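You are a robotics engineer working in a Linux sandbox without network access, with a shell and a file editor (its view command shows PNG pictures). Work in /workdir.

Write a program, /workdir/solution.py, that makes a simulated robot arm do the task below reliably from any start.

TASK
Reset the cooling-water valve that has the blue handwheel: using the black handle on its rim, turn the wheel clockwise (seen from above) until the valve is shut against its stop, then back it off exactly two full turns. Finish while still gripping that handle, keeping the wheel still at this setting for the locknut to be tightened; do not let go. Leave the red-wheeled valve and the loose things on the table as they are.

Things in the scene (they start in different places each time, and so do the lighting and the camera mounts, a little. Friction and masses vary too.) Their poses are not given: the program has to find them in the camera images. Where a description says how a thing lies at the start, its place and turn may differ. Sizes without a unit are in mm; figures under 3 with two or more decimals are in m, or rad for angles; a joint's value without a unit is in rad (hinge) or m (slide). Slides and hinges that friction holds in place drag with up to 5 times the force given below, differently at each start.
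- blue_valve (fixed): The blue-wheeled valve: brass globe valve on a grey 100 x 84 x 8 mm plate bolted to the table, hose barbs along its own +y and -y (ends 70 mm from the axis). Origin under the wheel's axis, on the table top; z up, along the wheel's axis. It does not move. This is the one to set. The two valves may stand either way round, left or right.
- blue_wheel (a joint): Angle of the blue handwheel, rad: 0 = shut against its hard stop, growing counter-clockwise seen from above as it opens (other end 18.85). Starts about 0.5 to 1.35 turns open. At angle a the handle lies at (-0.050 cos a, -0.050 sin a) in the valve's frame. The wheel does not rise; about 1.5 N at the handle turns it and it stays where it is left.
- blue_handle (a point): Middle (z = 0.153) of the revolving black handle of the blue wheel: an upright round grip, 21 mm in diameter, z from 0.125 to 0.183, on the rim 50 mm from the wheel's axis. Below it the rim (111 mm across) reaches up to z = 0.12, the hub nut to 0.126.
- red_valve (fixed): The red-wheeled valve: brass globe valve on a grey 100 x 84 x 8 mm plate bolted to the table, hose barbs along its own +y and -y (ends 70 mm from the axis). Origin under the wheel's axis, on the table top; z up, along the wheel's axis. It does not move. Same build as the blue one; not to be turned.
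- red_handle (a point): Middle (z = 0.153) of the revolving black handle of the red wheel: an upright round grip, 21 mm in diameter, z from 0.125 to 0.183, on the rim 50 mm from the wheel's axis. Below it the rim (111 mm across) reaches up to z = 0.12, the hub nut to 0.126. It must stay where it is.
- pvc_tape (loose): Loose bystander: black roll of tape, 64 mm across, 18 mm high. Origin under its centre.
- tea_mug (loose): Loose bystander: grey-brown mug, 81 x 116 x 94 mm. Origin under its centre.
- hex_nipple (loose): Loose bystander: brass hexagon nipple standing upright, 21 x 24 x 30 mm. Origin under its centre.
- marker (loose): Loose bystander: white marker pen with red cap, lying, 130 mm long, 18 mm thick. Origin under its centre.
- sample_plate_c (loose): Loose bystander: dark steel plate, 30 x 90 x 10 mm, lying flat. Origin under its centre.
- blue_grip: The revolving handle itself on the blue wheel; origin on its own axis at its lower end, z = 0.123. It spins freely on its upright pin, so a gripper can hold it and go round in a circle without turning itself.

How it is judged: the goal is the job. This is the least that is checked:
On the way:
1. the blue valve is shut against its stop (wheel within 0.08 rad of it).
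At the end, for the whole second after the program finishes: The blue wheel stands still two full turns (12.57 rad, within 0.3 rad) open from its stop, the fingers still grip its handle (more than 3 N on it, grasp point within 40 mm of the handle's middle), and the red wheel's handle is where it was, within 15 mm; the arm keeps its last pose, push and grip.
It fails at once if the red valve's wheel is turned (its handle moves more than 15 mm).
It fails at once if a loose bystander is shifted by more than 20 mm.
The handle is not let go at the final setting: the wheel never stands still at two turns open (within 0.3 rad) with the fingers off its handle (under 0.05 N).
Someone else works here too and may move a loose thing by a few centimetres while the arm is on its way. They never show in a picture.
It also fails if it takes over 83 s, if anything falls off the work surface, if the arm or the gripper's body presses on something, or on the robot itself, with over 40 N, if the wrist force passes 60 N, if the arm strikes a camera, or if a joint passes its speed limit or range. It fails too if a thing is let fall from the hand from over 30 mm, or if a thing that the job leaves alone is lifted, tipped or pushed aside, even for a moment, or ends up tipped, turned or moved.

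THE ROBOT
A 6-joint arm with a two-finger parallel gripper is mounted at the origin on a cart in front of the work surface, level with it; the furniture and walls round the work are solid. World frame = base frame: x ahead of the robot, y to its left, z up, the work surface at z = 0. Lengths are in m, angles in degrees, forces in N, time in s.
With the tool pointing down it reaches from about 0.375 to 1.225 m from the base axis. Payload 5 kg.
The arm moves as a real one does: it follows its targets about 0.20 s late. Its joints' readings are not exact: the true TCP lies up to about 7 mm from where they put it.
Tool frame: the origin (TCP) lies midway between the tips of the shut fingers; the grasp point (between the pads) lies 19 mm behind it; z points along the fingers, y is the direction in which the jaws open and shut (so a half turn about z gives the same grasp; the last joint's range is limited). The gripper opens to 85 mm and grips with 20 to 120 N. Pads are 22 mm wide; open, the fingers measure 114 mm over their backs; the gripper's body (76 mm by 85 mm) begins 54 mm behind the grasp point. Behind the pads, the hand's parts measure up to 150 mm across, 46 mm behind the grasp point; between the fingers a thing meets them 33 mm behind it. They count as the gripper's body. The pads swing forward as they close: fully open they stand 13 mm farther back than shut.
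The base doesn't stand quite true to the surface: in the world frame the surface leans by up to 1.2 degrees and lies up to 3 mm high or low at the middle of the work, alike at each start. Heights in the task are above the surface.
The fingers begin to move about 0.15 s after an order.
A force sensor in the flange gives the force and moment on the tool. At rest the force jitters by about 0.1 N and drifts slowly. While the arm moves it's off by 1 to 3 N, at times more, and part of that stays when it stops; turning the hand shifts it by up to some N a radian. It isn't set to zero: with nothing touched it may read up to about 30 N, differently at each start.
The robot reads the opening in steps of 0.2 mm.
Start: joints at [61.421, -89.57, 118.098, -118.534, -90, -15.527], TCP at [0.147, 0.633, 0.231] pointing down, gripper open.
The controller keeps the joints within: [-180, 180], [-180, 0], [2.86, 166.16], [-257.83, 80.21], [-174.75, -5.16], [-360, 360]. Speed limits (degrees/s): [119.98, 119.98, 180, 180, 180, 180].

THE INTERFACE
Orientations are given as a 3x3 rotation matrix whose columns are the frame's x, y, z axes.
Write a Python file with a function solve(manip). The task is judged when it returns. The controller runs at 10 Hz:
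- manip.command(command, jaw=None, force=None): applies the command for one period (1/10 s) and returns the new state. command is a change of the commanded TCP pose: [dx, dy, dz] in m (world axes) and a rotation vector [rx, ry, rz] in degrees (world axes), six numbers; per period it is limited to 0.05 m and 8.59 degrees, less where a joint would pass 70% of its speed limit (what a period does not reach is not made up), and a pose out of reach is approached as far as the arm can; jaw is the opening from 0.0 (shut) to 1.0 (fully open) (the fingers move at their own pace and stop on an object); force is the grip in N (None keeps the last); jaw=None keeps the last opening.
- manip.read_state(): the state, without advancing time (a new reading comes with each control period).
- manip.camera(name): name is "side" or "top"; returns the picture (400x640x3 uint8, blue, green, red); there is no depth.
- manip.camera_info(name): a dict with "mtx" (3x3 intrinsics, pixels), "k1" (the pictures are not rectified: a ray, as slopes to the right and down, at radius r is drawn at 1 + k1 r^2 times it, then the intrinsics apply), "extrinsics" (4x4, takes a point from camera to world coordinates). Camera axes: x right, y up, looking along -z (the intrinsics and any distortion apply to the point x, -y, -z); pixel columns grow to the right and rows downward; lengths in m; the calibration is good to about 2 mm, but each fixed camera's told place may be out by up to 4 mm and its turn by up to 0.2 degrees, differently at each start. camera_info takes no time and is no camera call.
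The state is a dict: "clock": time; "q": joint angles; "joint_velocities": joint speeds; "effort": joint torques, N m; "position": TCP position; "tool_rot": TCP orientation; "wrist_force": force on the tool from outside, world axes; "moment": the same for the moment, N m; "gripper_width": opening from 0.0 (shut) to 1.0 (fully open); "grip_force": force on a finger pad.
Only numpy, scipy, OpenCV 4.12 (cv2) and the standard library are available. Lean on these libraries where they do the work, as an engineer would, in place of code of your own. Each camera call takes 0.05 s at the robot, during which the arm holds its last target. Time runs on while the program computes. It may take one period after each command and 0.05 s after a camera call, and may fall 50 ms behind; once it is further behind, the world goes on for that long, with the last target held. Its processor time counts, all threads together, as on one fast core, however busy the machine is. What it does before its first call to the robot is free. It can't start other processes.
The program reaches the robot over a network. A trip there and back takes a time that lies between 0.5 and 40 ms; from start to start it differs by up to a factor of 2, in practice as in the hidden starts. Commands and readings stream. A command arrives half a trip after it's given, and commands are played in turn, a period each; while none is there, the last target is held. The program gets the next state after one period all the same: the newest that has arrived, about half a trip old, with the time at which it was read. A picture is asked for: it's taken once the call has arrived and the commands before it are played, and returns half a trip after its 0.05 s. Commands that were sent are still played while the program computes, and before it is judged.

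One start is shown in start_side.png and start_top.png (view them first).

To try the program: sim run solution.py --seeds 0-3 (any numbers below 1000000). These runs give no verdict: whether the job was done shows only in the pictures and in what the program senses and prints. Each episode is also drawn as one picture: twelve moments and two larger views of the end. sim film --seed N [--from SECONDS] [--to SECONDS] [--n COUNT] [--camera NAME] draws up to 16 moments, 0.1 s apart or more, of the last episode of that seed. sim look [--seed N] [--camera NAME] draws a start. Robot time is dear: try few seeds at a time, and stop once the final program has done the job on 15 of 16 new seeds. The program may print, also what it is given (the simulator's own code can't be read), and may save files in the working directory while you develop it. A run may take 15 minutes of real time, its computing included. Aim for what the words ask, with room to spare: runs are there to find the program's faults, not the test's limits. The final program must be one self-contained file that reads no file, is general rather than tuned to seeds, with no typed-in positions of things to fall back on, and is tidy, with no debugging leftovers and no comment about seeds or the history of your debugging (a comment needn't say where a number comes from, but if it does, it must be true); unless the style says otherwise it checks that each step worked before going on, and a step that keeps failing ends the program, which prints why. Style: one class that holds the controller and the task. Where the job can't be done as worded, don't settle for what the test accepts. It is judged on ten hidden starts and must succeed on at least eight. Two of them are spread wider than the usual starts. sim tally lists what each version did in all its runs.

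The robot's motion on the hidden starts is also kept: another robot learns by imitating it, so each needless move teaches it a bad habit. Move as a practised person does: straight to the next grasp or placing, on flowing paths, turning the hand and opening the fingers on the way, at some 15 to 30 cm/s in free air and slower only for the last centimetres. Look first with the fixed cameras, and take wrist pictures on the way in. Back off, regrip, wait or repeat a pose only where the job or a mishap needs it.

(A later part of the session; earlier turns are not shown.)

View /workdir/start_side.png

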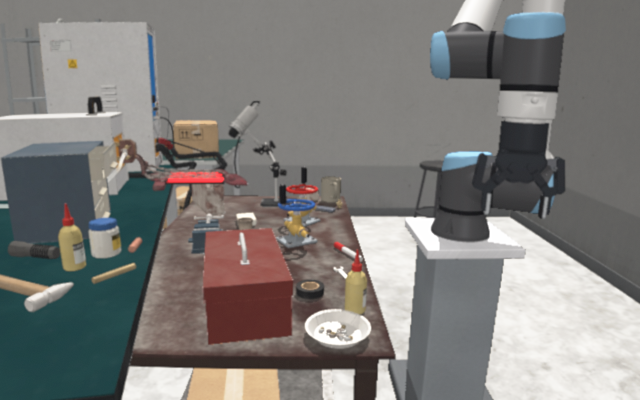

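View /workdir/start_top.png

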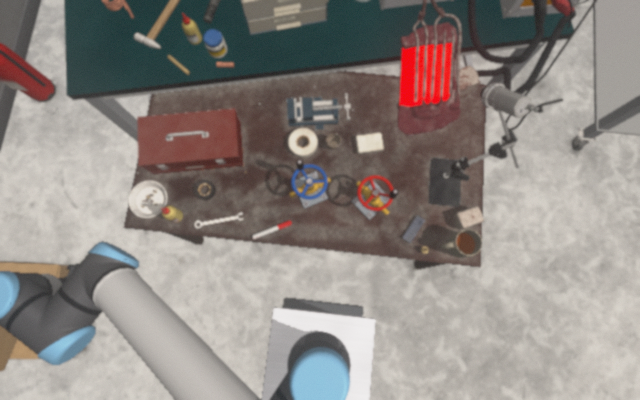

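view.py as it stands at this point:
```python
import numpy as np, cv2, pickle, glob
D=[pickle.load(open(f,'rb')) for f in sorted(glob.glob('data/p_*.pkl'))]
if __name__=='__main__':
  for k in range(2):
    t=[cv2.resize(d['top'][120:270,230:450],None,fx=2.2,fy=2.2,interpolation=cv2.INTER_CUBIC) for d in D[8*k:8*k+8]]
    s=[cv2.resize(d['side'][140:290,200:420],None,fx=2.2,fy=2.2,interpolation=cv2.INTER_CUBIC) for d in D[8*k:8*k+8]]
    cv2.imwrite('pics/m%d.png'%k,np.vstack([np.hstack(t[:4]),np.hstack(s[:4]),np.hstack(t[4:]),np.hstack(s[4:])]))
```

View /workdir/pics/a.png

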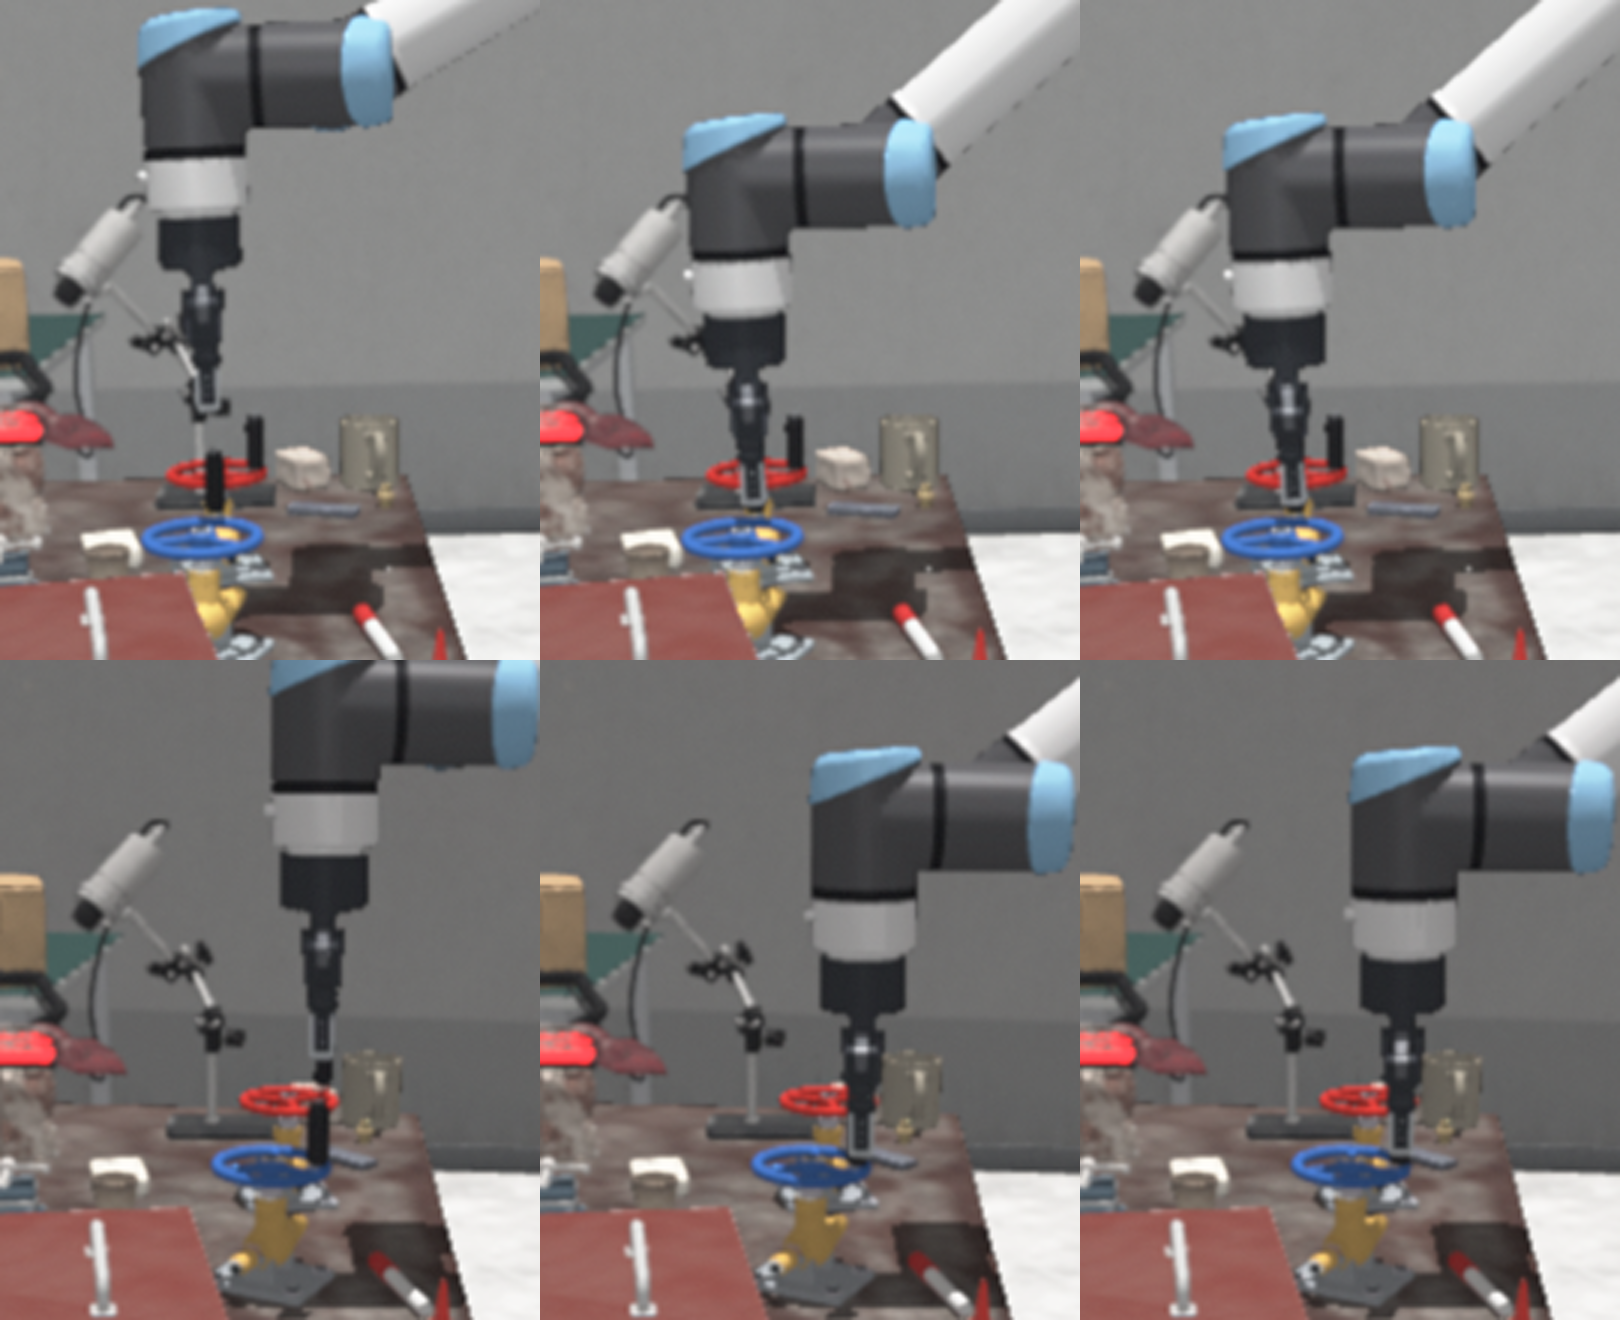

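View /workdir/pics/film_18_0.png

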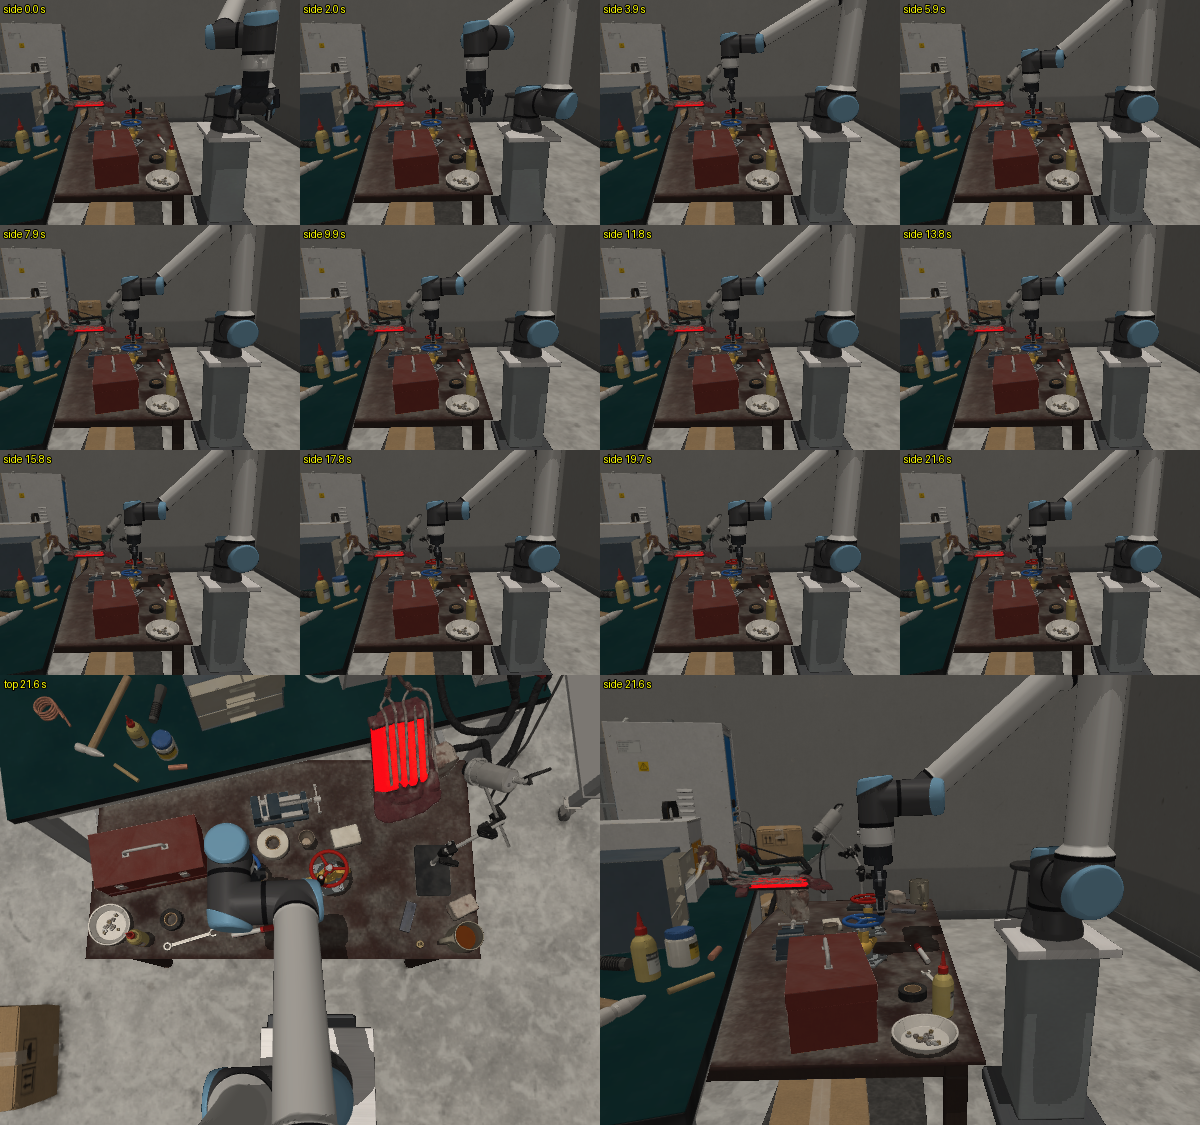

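```bash
cd /workdir; cat > solution.py <<'E'
"""Shut the blue valve by its crank handle, back it off two turns and keep hold.

The top camera gives the wheel, its handle and the line of the hose barbs; the
side camera lines the pads up with the handle on the way down.  Once the handle
is held, its circle is fitted to the path the hand really takes, and the stop is
found by force.  Units are m, rad, N and s.
"""
import cv2
import numpy as np
from scipy import ndimage, optimize


class ValveReset:
    """The arm's controller and the task."""

    # Valve
    CRANK = 0.050               # wheel axis to handle axis, and to the rim's middle
    RIM_Z = 0.115
    BARB_Z = 0.030
    CAP_Z = 0.185               # the light cap on top of the handle
    HANDLE_WIDTH = 0.021
    LEAST_OPEN = 0.4 * 2 * np.pi    # the start opening, with a margin either way
    MOST_OPEN = 1.6 * 2 * np.pi
    BACK_OFF = 2 * 2 * np.pi

    # Arm and hand
    DT = 0.1
    STROKE = 0.085
    BODY_WIDTH = 0.076
    INNER_REACH = 0.43          # the way in keeps this far from the base axis
    LAG = 0.7                   # lead that undoes the servo's smoothing, in periods
    HAND_GIVE = 3e-5            # m/N, handle against the TCP reading
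    TOTAL_GIVE = 8e-5           # m/N, handle against the commanded TCP

    # Motion
    TRAVEL_SPEED = 0.30
    GRIP_Z = 0.148              # TCP height: pads on the handle, knuckles above both handles
    ENTRY_WIDTH = 0.060
    READY_WIDTH = 0.048
    GRIP_FORCE = 50.0
    CRANK_RATE = 1.8            # rad/s
    CRANK_ACCEL = 2.0           # rad/s^2
    FEEL_RATE = 0.16            # rad/s where the stop may be
    FEEL_ZONE = 0.08            # rad either side of a possible stop
    STOP_FORCE = 6.0            # above the wheel's drag
    FORCE_LIMIT = 45.0
    ATTEMPTS = 2

    class StepFailed(Exception):
        """A step's check did not pass."""

    def __init__(self, manip):
        self.manip = manip
        self.cameras = {name: manip.camera_info(name) for name in ("top", "side")}
        self.state = manip.read_state()
        self.home = np.array(self.state["position"], float)
        self.target = self.home.copy()
        jaw_axis = np.asarray(self.state["tool_rot"])[:, 1]
        self.yaw = self.bearing(jaw_axis)
        self.force_zero = np.array(self.state["wrist_force"], float)

    # ------------------------------------------------------------------ geometry

    @staticmethod
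    def unit(angle):
        return np.stack([np.cos(angle), np.sin(angle)], axis=-1)

    @staticmethod
    def bearing(vector):
        return np.arctan2(vector[1], vector[0])

    @staticmethod
    def wrap(angle, period=2 * np.pi):
        return (angle + period / 2) % period - period / 2

    @staticmethod
    def ease(fraction):
        fraction = np.clip(fraction, 0.0, 1.0)
        return fraction * fraction * (3 - 2 * fraction)

    def rings(self, centre, angles, radii):
        """Points round a centre, indexed [angle, radius]."""
        return centre + self.unit(angles)[:, None] * np.asarray(radii)[:, None]

    # -------------------------------------------------------------------- vision

    def picture(self, name):
        return self.manip.camera(name).astype(np.float32)

    def sample(self, name, image, xy, z):
        """Values of a one-channel picture where the world points (xy, z) are drawn."""
        info = self.cameras[name]
        pose, mtx = np.asarray(info["extrinsics"]), np.asarray(info["mtx"])
        points = np.stack(np.broadcast_arrays(xy[..., 0], xy[..., 1], z), axis=-1)
        local = (points - pose[:3, 3]) @ pose[:3, :3] * [1, -1, -1]
        slope = local[..., :2] / local[..., 2:]
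        slope *= 1 + info["k1"] * (slope ** 2).sum(axis=-1, keepdims=True)
        pixel = slope * np.diag(mtx)[:2] + mtx[:2, 2]
        return ndimage.map_coordinates(image, [pixel[..., 1], pixel[..., 0]], order=1)

    @staticmethod
    def tint(image, colour):
        """How strongly each pixel shows a colour, whatever its brightness."""
        blue, green, red = cv2.split(image)
        if colour == "blue":
            excess = blue - red
        elif colour == "red":
            excess = red - 2 * green + 0.5 * blue
        else:
            excess = np.minimum(red, 1.2 * green) - 1.3 * blue
        return np.clip(excess / (blue + green + red + 30), 0, 0.3)

    def find_wheel(self, top, colour):
        """A wheel's axis and the bearing of its handle, from the top picture."""
        paint = self.tint(top, colour)

        cell = 0.004
        grid = np.moveaxis(np.mgrid[0.25:0.95:cell, -0.6:0.6:cell], 0, -1)
        radius = np.hypot(*np.mgrid[-19:20, -19:20]) * cell
        inside, rim, outside = (np.exp(-((radius - self.CRANK - offset) / cell) ** 2)
                                for offset in (-0.016, 0.0, 0.016))
        kernel = rim / rim.sum() - (inside + outside) / (inside + outside).sum()
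        score = cv2.filter2D(self.sample("top", paint, grid, self.RIM_Z), -1, kernel)
        if score.max() < 0.08:
            raise self.StepFailed(f"no {colour} wheel in the top picture")
        centre = grid[np.unravel_index(score.argmax(), score.shape)]

        # Fit a circle to the middle of the rim, leaving out what the handle hides.
        angles = np.radians(np.arange(360.0))
        radii = self.CRANK + np.arange(-0.010, 0.0141, 0.001)
        for _ in range(2):
            cuts = self.sample("top", paint, self.rings(centre, angles[::4], radii), self.RIM_Z)
            cuts = np.clip(cuts - 0.4 * cuts.max(axis=1, keepdims=True), 0, None)
            seen = cuts.max(axis=1) > 0.6 * np.median(cuts.max(axis=1))
            middle = cuts[seen] @ radii / cuts[seen].sum(axis=1)
            points = centre + middle[:, None] * self.unit(angles[::4][seen])
            centre = optimize.least_squares(
                lambda c: np.linalg.norm(points - c, axis=1) - self.CRANK,
                centre, loss="soft_l1", f_scale=0.0005).x

        # The handle stands at the end of one of three spokes: the dark, unpainted end.
        spokes = self.sample("top", paint, self.rings(centre, angles, np.arange(0.018, 0.040, 0.002)),
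                             self.RIM_Z)
        spokes = ndimage.gaussian_filter1d(spokes.mean(axis=1).reshape(3, -1).mean(axis=0), 4, mode="wrap")
        ends = angles[spokes.argmax()::120]
        feet = self.rings(centre, ends, self.CRANK + np.array([-0.004, 0.0, 0.004]))
        painted = self.sample("top", paint * top.max(axis=2), feet, self.RIM_Z + 0.008).mean(axis=1)
        if painted.min() > 0.6 * np.median(painted):
            raise self.StepFailed(f"no handle seen on the {colour} wheel")
        near = ends[painted.argmin()] + np.radians(np.arange(-8, 8.1, 0.5))
        cap = self.sample("top", cv2.GaussianBlur(top.min(axis=2), (0, 0), 0.6),
                          self.rings(centre, near, [self.CRANK]), self.CAP_Z)
        return centre, (near.mean() + near[cap.argmax()]) / 2

    def find_barb_line(self, top, centre):
        """The bearing of the line through both hose barbs, known to a half turn."""
        angles = np.radians(np.arange(0, 360, 0.5))
        points = self.rings(centre, angles, np.arange(0.035, 0.069, 0.002))
        brass = self.sample("top", self.tint(top, "brass"), points, self.BARB_Z)
        brass = brass.mean(axis=1).reshape(2, -1).mean(axis=0)
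        brass = ndimage.gaussian_filter1d(brass, 6, mode="wrap")
        if brass.max() - np.median(brass) < 0.02:
            raise self.StepFailed("the blue valve's hose barbs are not seen")
        return angles[brass.argmax()]

    def wheel_shift(self, side):
        """How far across its view the side camera sees the blue wheel from self.centre."""
        paint = self.tint(side, "blue")
        rim = self.rings(self.centre, np.radians(np.arange(0, 360, 6.0)), [self.CRANK])[:, 0]
        shifts = np.arange(-0.020, 0.0201, 0.0005)
        heights = self.RIM_Z + np.arange(-0.015, 0.0151, 0.001)
        points = rim + shifts[:, None, None, None] * self.across
        score = self.sample("side", cv2.GaussianBlur(paint, (0, 0), 0.7), points, heights[:, None])
        score = score.mean(axis=2).max(axis=1)
        if score.max() < 0.08:
            raise self.StepFailed("the side camera does not confirm the blue wheel")
        return shifts[score.argmax()]

    def hand_shift(self, side, tcp):
        """How far across its view the side camera sees the hand from its read position.

        The hand's dark body is slid over the earlier, empty picture until the two match.
        """
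        offsets = np.arange(-0.070, 0.0701, 0.001)
        points = tcp[:2] + offsets[:, None] * self.across
        heights = tcp[2] + np.arange(0.120, 0.146, 0.002)[:, None]
        now, empty = (self.sample("side", image.mean(axis=2), points, heights)
                      for image in (side, self.empty_side))
        body = np.median(now[:, np.abs(offsets) < 0.02])
        shifts = np.arange(-0.025, 0.0251, 0.0005)
        cover = np.clip(0.5 + (self.BODY_WIDTH / 2 - np.abs(offsets - shifts[:, None])) / 0.006, 0, 1)
        misfit = np.abs(empty + cover[:, None] * (body - empty) - now).mean(axis=(1, 2))
        if misfit.min() > 0.6 * np.abs(empty - now).mean():
            raise self.StepFailed("the side camera does not see the hand over the handle")
        return shifts[misfit.argmin()]

    # ---------------------------------------------------------------- controller

    def move(self, position, yaw=None, width=None):
        """Command a TCP position, jaw bearing and opening for one period."""
        turn = 0.0 if yaw is None else yaw - self.yaw
        self.state = self.manip.command(
            [*(position - self.target), 0.0, 0.0, np.degrees(turn)],
            jaw=None if width is None else width / self.STROKE, force=self.GRIP_FORCE)
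        self.target = np.array(position, float)
        self.yaw += turn

    @property
    def tcp(self):
        return np.asarray(self.state["position"])

    @property
    def force(self):
        return np.asarray(self.state["wrist_force"]) - self.force_zero

    @property
    def width(self):
        return self.state["gripper_width"] * self.STROKE

    @property
    def holding(self):
        return self.state["grip_force"] > 15 and abs(self.width - self.HANDLE_WIDTH) < 0.004

    @property
    def handle(self):
        """Where the TCP would be if the held handle put no load on it."""
        return self.tcp + self.HAND_GIVE * self.force

    def way_to(self, goal):
        """A level path of the fraction done, bowed only to keep off the base, and its length."""
        start = self.target[:2].copy()
        middle = (start + goal) / 2
        clear = min(self.INNER_REACH, np.linalg.norm(start), np.linalg.norm(goal)) - 0.001
        done = np.linspace(0, 1, 60)[:, None]
        for bow in np.arange(0, 0.2, 0.005):
            points = start + done * (goal - start) + 4 * done * (1 - done) * bow * self.unit(self.bearing(middle))
            if np.linalg.norm(points, axis=1).min() >= clear:
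                break
        along = np.r_[0, np.linalg.norm(np.diff(points, axis=0), axis=1).cumsum()]
        return (lambda fraction: np.array([np.interp(fraction * along[-1], along, axis)
                                           for axis in points.T])), along[-1]

    def travel_steps(self, length):
        return max(10, int(np.ceil(1.5 * length / self.TRAVEL_SPEED / self.DT)))

    def refit_circle(self):
        """Fit the handle's circle, and the lean of its plane, to where it has been felt."""
        self.track.append(self.handle)
        track = np.array(self.track[-60:])
        weight = 0.96 ** np.arange(len(track))[::-1] / 0.0003

        def misfit(circle):
            moved = circle[:2] - self.seen_centre
            return np.r_[weight * (np.linalg.norm(track[:, :2] - circle[:2], axis=1) - circle[2]),
                         moved @ self.across / 0.003, moved @ self.along / 0.006,
                         (circle[2] - self.CRANK) / 0.0002]

        circle = optimize.least_squares(misfit, [*self.centre, self.radius], method="lm").x
        self.centre, self.radius = circle[:2], circle[2]
        rows = weight[:, None] * np.c_[track[:, :2] - self.centre, np.ones(len(track))]
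        self.plane = np.linalg.lstsq(np.r_[rows, np.eye(2, 3) / 0.015],
                                     np.r_[weight * track[:, 2], 0, 0], rcond=None)[0]
        self.angle += self.wrap(self.bearing(self.handle[:2] - self.centre) - self.angle)
        self.aim += self.wrap(self.bearing(self.aim_point[:2] - self.centre) - self.aim)

    def on_circle(self, angle):
        arm = self.radius * self.unit(angle)
        return np.r_[self.centre + arm, self.plane @ np.r_[arm, 1]]

    def crank(self, turn):
        """Advance the aim round the circle for one period; self.angle is where the handle is."""
        last = self.on_circle(self.aim)
        self.aim += turn
        self.aim_point = self.on_circle(self.aim)
        self.move(self.aim_point + self.LAG * (self.aim_point - last))
        if not self.holding:
            raise self.StepFailed("the handle slipped out of the fingers")
        self.refit_circle()

    @property
    def resistance(self):
        """The force with which the wheel resists being turned clockwise."""
        return self.force[:2] @ self.unit(self.angle + np.pi / 2)

    def check_load(self):
        if np.linalg.norm(self.force) > self.FORCE_LIMIT:
            self.move(self.handle)
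            raise self.StepFailed("the wheel binds")

    # ---------------------------------------------------------------------- task

    def look(self):
        """Find both valves and choose how the jaws will lie."""
        top, self.empty_side = self.picture("top"), self.picture("side")
        self.centre, self.angle = self.find_wheel(top, "blue")
        self.barb_line = self.find_barb_line(top, self.centre)
        red_centre, red_angle = self.find_wheel(top, "red")
        red_handle = red_centre + self.CRANK * self.unit(red_angle)

        self.grip_point = self.centre + self.CRANK * self.unit(self.angle)
        view = self.bearing(self.grip_point - np.asarray(self.cameras["side"]["extrinsics"])[:2, 3])
        self.along, self.across = self.unit(view), self.unit(view + np.pi / 2)
        self.side_shift = self.wheel_shift(self.empty_side)

        # The jaws close along the side camera's line of sight, so that touch settles the
        # one direction that it cannot see, unless the red handle is then in their way.
        circle = self.rings(self.centre, np.radians(np.arange(0, 360, 10)), [self.CRANK])[:, 0]
        places = np.r_[[self.grip_point], circle]
        widths = np.r_[self.ENTRY_WIDTH, np.full(len(circle), self.HANDLE_WIDTH)]

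        def clearance(yaw):
            local = np.abs((red_handle - places) @ self.unit(yaw + np.array([0, np.pi / 2])).T)
            beyond = local - np.c_[widths / 2 + 0.018, np.full(len(widths), 0.014)]
            return np.linalg.norm(beyond.clip(0), axis=1).min() - self.HANDLE_WIDTH / 2

        options = view + np.radians([0, 15, -15, 30, -30, 45, -45, 60, -60, 75, -75, 90])
        self.grip_yaw = max(options, key=lambda yaw: min(clearance(yaw), 0.012))

    def reach(self):
        """Sweep over to the handle and down round it, lining up from the side on the way."""
        way, length = self.way_to(self.grip_point)
        over = self.travel_steps(length)
        sink_from, look_at, end = over - 5, over + 1, over + 8
        height, yaw = self.target[2], self.yaw
        swing = self.bearing(self.grip_point) - self.bearing(self.target)
        turn = swing + self.wrap(self.grip_yaw - yaw - swing, np.pi)
        correction = np.zeros(2)

        for step in range(1, end + 1):
            done = self.ease(step / over)
            xy = way(done) + correction * self.ease((step - look_at) / (end - look_at - 1))
            z = height + (self.GRIP_Z - height) * self.ease((step - sink_from) / (end - sink_from))
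            width = np.interp(step, [end - 3, end], [self.ENTRY_WIDTH, self.READY_WIDTH])
            self.move(np.r_[xy, z], yaw + turn * done, width)
            if step <= look_at:
                self.force_zero = np.array(self.state["wrist_force"])
            elif self.force[2] > 12:
                self.move(self.tcp + [0, 0, 0.005])
                raise self.StepFailed("the fingers met something on the way down")
            if step == look_at:
                side = self.picture("side")
                correction = (self.side_shift - self.hand_shift(side, self.tcp)) * self.across
        self.centre = self.centre + correction

    def grip(self):
        """Close on the handle, moving the hand towards it if one finger touches first."""
        jaw_axis = np.r_[self.unit(self.yaw), 0]
        width, goal, held = self.READY_WIDTH, self.target.copy(), 0
        free_readings = [self.state["wrist_force"]]
        for step in range(30):
            if step < 3 and self.state["grip_force"] < 0.5:
                free_readings.append(self.state["wrist_force"])
                self.force_zero = np.mean(free_readings, axis=0)
            push = self.force @ jaw_axis
            if self.holding:
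                goal, held = self.handle, held + 1
                if held >= 3:
                    break
            elif abs(push) > 2.5:
                gap = max(0.0, self.width - self.HANDLE_WIDTH) / 2
                goal = goal + ((self.handle - goal) @ jaw_axis + np.sign(push) * gap) * jaw_axis
            width = max(0.0, width - 0.003)
            self.move(self.target + np.clip(goal - self.target, -0.003, 0.003), width=width)
        else:
            raise self.StepFailed(f"no handle between the fingers (opening {self.width * 1000:.1f} mm)")
        self.move(self.handle, width=0.0)

        self.seen_centre, self.radius = self.centre.copy(), self.CRANK
        self.track, self.aim, self.aim_point = [], self.angle, self.target.copy()
        self.refit_circle()

    def shut(self, least, most):
        """Turn clockwise to the stop, which lies between least and most ahead.

        A shut handle stands square to the barbs.  The valve looks alike from either end,
        so the hand slows to feel at each such place that is far enough ahead.
        """
        start = self.angle
        first = least + (start - least - self.barb_line - np.pi / 2) % np.pi
        stops = start - np.arange(first, most + np.pi, np.pi)
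        rate, drags = 0.0, []
        while start - self.angle < most + np.pi / 2:
            free = max(0.0, np.abs(self.aim - rate * self.DT / 2 - stops).min() - self.FEEL_ZONE)
            rate = min(self.CRANK_RATE, rate + self.CRANK_ACCEL * self.DT,
                       0.25 + 1.8 * max(0.0, start - self.aim),      # the circle is still being learnt
                       self.FEEL_RATE + 3.0 * free,
                       np.sqrt(self.FEEL_RATE ** 2 + 2 * self.CRANK_ACCEL * free))
            self.crank(-rate * self.DT)
            drag = np.median(drags[-15:]) if len(drags) >= 6 else 10.0
            if self.resistance > drag + self.STOP_FORCE:
                if self.seated(drag):
                    return
                rate = 0.0
            self.check_load()
            drags.append(self.resistance)
        raise self.StepFailed("the wheel met no stop")

    def seated(self, drag):
        """Lean on the wheel with more than its drag, and tell whether it stays put."""
        lean = (drag + 1.5 * self.STOP_FORCE) * self.TOTAL_GIVE / self.radius
        contact = self.angle
        self.aim = contact - lean
        for _ in range(4):
            self.crank(0.0)
        return contact - self.angle < lean / 2 and self.resistance > drag + self.STOP_FORCE / 2

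    def back_off(self):
        """Open two turns from the stop, take the load off the handle and check the setting."""
        shut_at = self.handle[:2]
        goal, rate = self.angle + self.BACK_OFF, 0.0
        while goal - self.aim > 0.002:
            goal += self.wrap(self.bearing(shut_at - self.centre) - goal)
            left = max(0.0, goal - self.aim)
            braking = np.sqrt(2 * self.CRANK_ACCEL * left + (self.CRANK_ACCEL * self.DT / 2) ** 2)
            rate = min(self.CRANK_RATE, rate + self.CRANK_ACCEL * self.DT,
                       braking - self.CRANK_ACCEL * self.DT / 2, left / self.DT)
            self.crank(rate * self.DT)
            self.check_load()
        for _ in range(3):
            self.crank(0.0)
        rest = self.handle
        for _ in range(2):
            self.move(rest)
        return self.angle - goal + self.BACK_OFF

    def withdraw(self):
        """After a mishap: let go, rise and clear the cameras' view."""
        low = self.target.copy()
        for _ in range(4):
            self.move(low, width=self.READY_WIDTH)
        for step in range(1, 9):
            self.move(np.r_[low[:2], low[2] + (self.home[2] - low[2]) * self.ease(step / 8)])
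        way, length = self.way_to(self.home[:2])
        steps = self.travel_steps(length)
        for step in range(1, steps + 1):
            self.move(np.r_[way(self.ease(step / steps)), self.home[2]])

    def run(self):
        least, most = self.LEAST_OPEN, self.MOST_OPEN
        for attempt in range(1, self.ATTEMPTS + 1):
            left_home = False
            try:
                self.look()
                left_home = True
                self.reach()
                self.grip()
                bounds, (least, most) = (least, most), (-self.FEEL_ZONE, self.BACK_OFF + np.pi)
                self.shut(*bounds)
                opening = self.back_off()
            except self.StepFailed as failure:
                print(f"Attempt {attempt} failed: {failure}.")
                if left_home and attempt < self.ATTEMPTS:
                    self.withdraw()
                continue
            if self.holding and abs(opening - self.BACK_OFF) < 0.1:
                print(f"Holding the blue wheel {opening / (2 * np.pi):.3f} turns open from its stop.")
            else:
                print(f"Not set: {opening / (2 * np.pi):.3f} turns open, handle held: {self.holding}.")
            return
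        print("Giving up: the valve is not set.")


def solve(manip):
    ValveReset(manip).run()
E
cat > off.py <<'E'
from view import *; from solution import ValveReset as V
import time
class M:
    def __init__(s,d): s.d=d
    def camera_info(s,n): return s.d[n+'_info']
    def camera(s,n): return s.d[n]
    def read_state(s): return s.d['s']
for d in D:
    v=V(M(d)); t=time.process_time(); v.look(); t=time.process_time()-t
    top=d['top'].astype(np.float32); rc,ra=v.find_wheel(top,'red')
    # handle bar in side view
    off=np.arange(-.04,.04,.0005); p=v.sample('side',v.empty_side.mean(2),v.grip_point+off[:,None]*v.across,np.arange(.135,.175,.002)[:,None])
    p=np.log(p+10).mean(0); k=np.r_[np.ones(10)/20,np.zeros(4),-np.ones(33)/33,np.zeros(4),np.ones(10)/20]; sc=np.convolve(p,k,'same'); sc[:45]=sc[-45:]=-9
    print(v.centre.round(4),'a %.1f barb %.1f shift %.1f bar %.1f yawdev %.0f'%(np.degrees(v.angle),np.degrees(v.barb_line),v.side_shift*1e3,off[sc.argmax()]*1e3,np.degrees(v.grip_yaw-v.bearing(v.along))),'red',rc.round(3),np.degrees(ra).round(),'sep %.3f'%np.linalg.norm(rc-v.centre),'t %.3f'%t)
for n in (260,147):
    e=pickle.load(open(f'data/e1_{n}.pkl','rb')); v=V(M(dict(top=e['top'],side=e['side'],top_info=e['ti'],side_info=e['si'],s=e['L'][0][2]))); v.look()
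    print(v.side_shift,[v.hand_shift(p[1].astype(np.float32),p[0]['position']) for p in e['pics']])
E
python3 off.py
```

```text
[0.5851 0.2107] a 258.5 barb 66.0 shift -4.5 bar -4.5 yawdev 0 red [ 0.587 -0.033] 151.0 sep 0.243 t 0.565
[ 0.4508 -0.1834] a 53.0 barb 135.0 shift 2.0 bar 1.0 yawdev 0 red [0.524 0.24 ] 95.0 sep 0.430 t 0.375
[0.4996 0.2253] a 158.0 barb 51.0 shift -0.5 bar -0.5 yawdev 0 red [ 0.546 -0.055] 294.0 sep 0.284 t 0.314
[0.5273 0.1811] a 147.0 barb 65.0 shift -1.5 bar -1.5 yawdev 0 red [ 0.519 -0.068] 222.0 sep 0.249 t 0.320
[0.5002 0.1429] a 169.7 barb 105.5 shift 1.5 bar 1.5 yawdev 0 red [ 0.555 -0.143] 197.0 sep 0.291 t 0.326
[0.5234 0.1299] a 132.5 barb 56.0 shift 6.0 bar 6.5 yawdev 0 red [ 0.519 -0.09 ] 160.0 sep 0.220 t 0.331
[ 0.5424 -0.1839] a 119.3 barb 118.0 shift -4.5 bar -5.5 yawdev 0 red [0.531 0.145] 7.0 sep 0.329 t 0.321
[0.4996 0.0304] a 142.5 barb 87.0 shift 0.5 bar -1.0 yawdev 0 red [0.498 0.207] 172.0 sep 0.177 t 0.281
[0.5341 0.1713] a 142.5 barb 82.5 shift -2.5 bar -1.0 yawdev 0 red [ 0.536 -0.1  ] 79.0 sep 0.271 t 0.304
[0.5442 0.0046] a 148.3 barb 101.0 shift -1.5 bar -1.0 yawdev 0 red [0.538 0.2  ] 301.0 sep 0.196 t 0.300
[0.5132 0.1957] a 261.2 barb 61.5 shift 0.0 bar -0.5 yawdev 0 red [ 0.516 -0.116] 179.0 sep 0.312 t 0.316
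[0.5224 0.0343] a 58.8 barb 52.5 shift 14.0 bar 11.5 yawdev 0 red [ 0.541 -0.126] 172.0 sep 0.161 t 0.304
[ 0.4429 -0.0493] a 251.5 barb 81.0 shift 1.5 bar 2.0 yawdev 0 red [0.527 0.257] 286.0 sep 0.317 t 0.332
[ 0.6007 -0.1574] a 260.0 barb 52.5 shift -4.5 bar -4.5 yawdev 0 red [0.557 0.212] 81.0 sep 0.372 t 0.291
[ 0.4976 -0.0303] a 190.3 barb 106.0 shift 4.0 bar 5.5 yawdev 0 red [0.567 0.203] 121.0 sep 0.244 t 0.266
[ 0.5167 -0.1123] a 44.5 barb 108.0 shift -2.5 bar -3.5 yawdev 0 red [0.536 0.241] 130.0 sep 0.354 t 0.205
-0.004499999999999987 [np.float64(-0.0014999999999999805), np.float64(-0.00099999999999998), np.float64(-0.00099999999999998)]
-0.001499999999999984 [np.float64(-0.0034999999999999823), np.float64(-0.0034999999999999823), np.float64(-0.0034999999999999823)]
```

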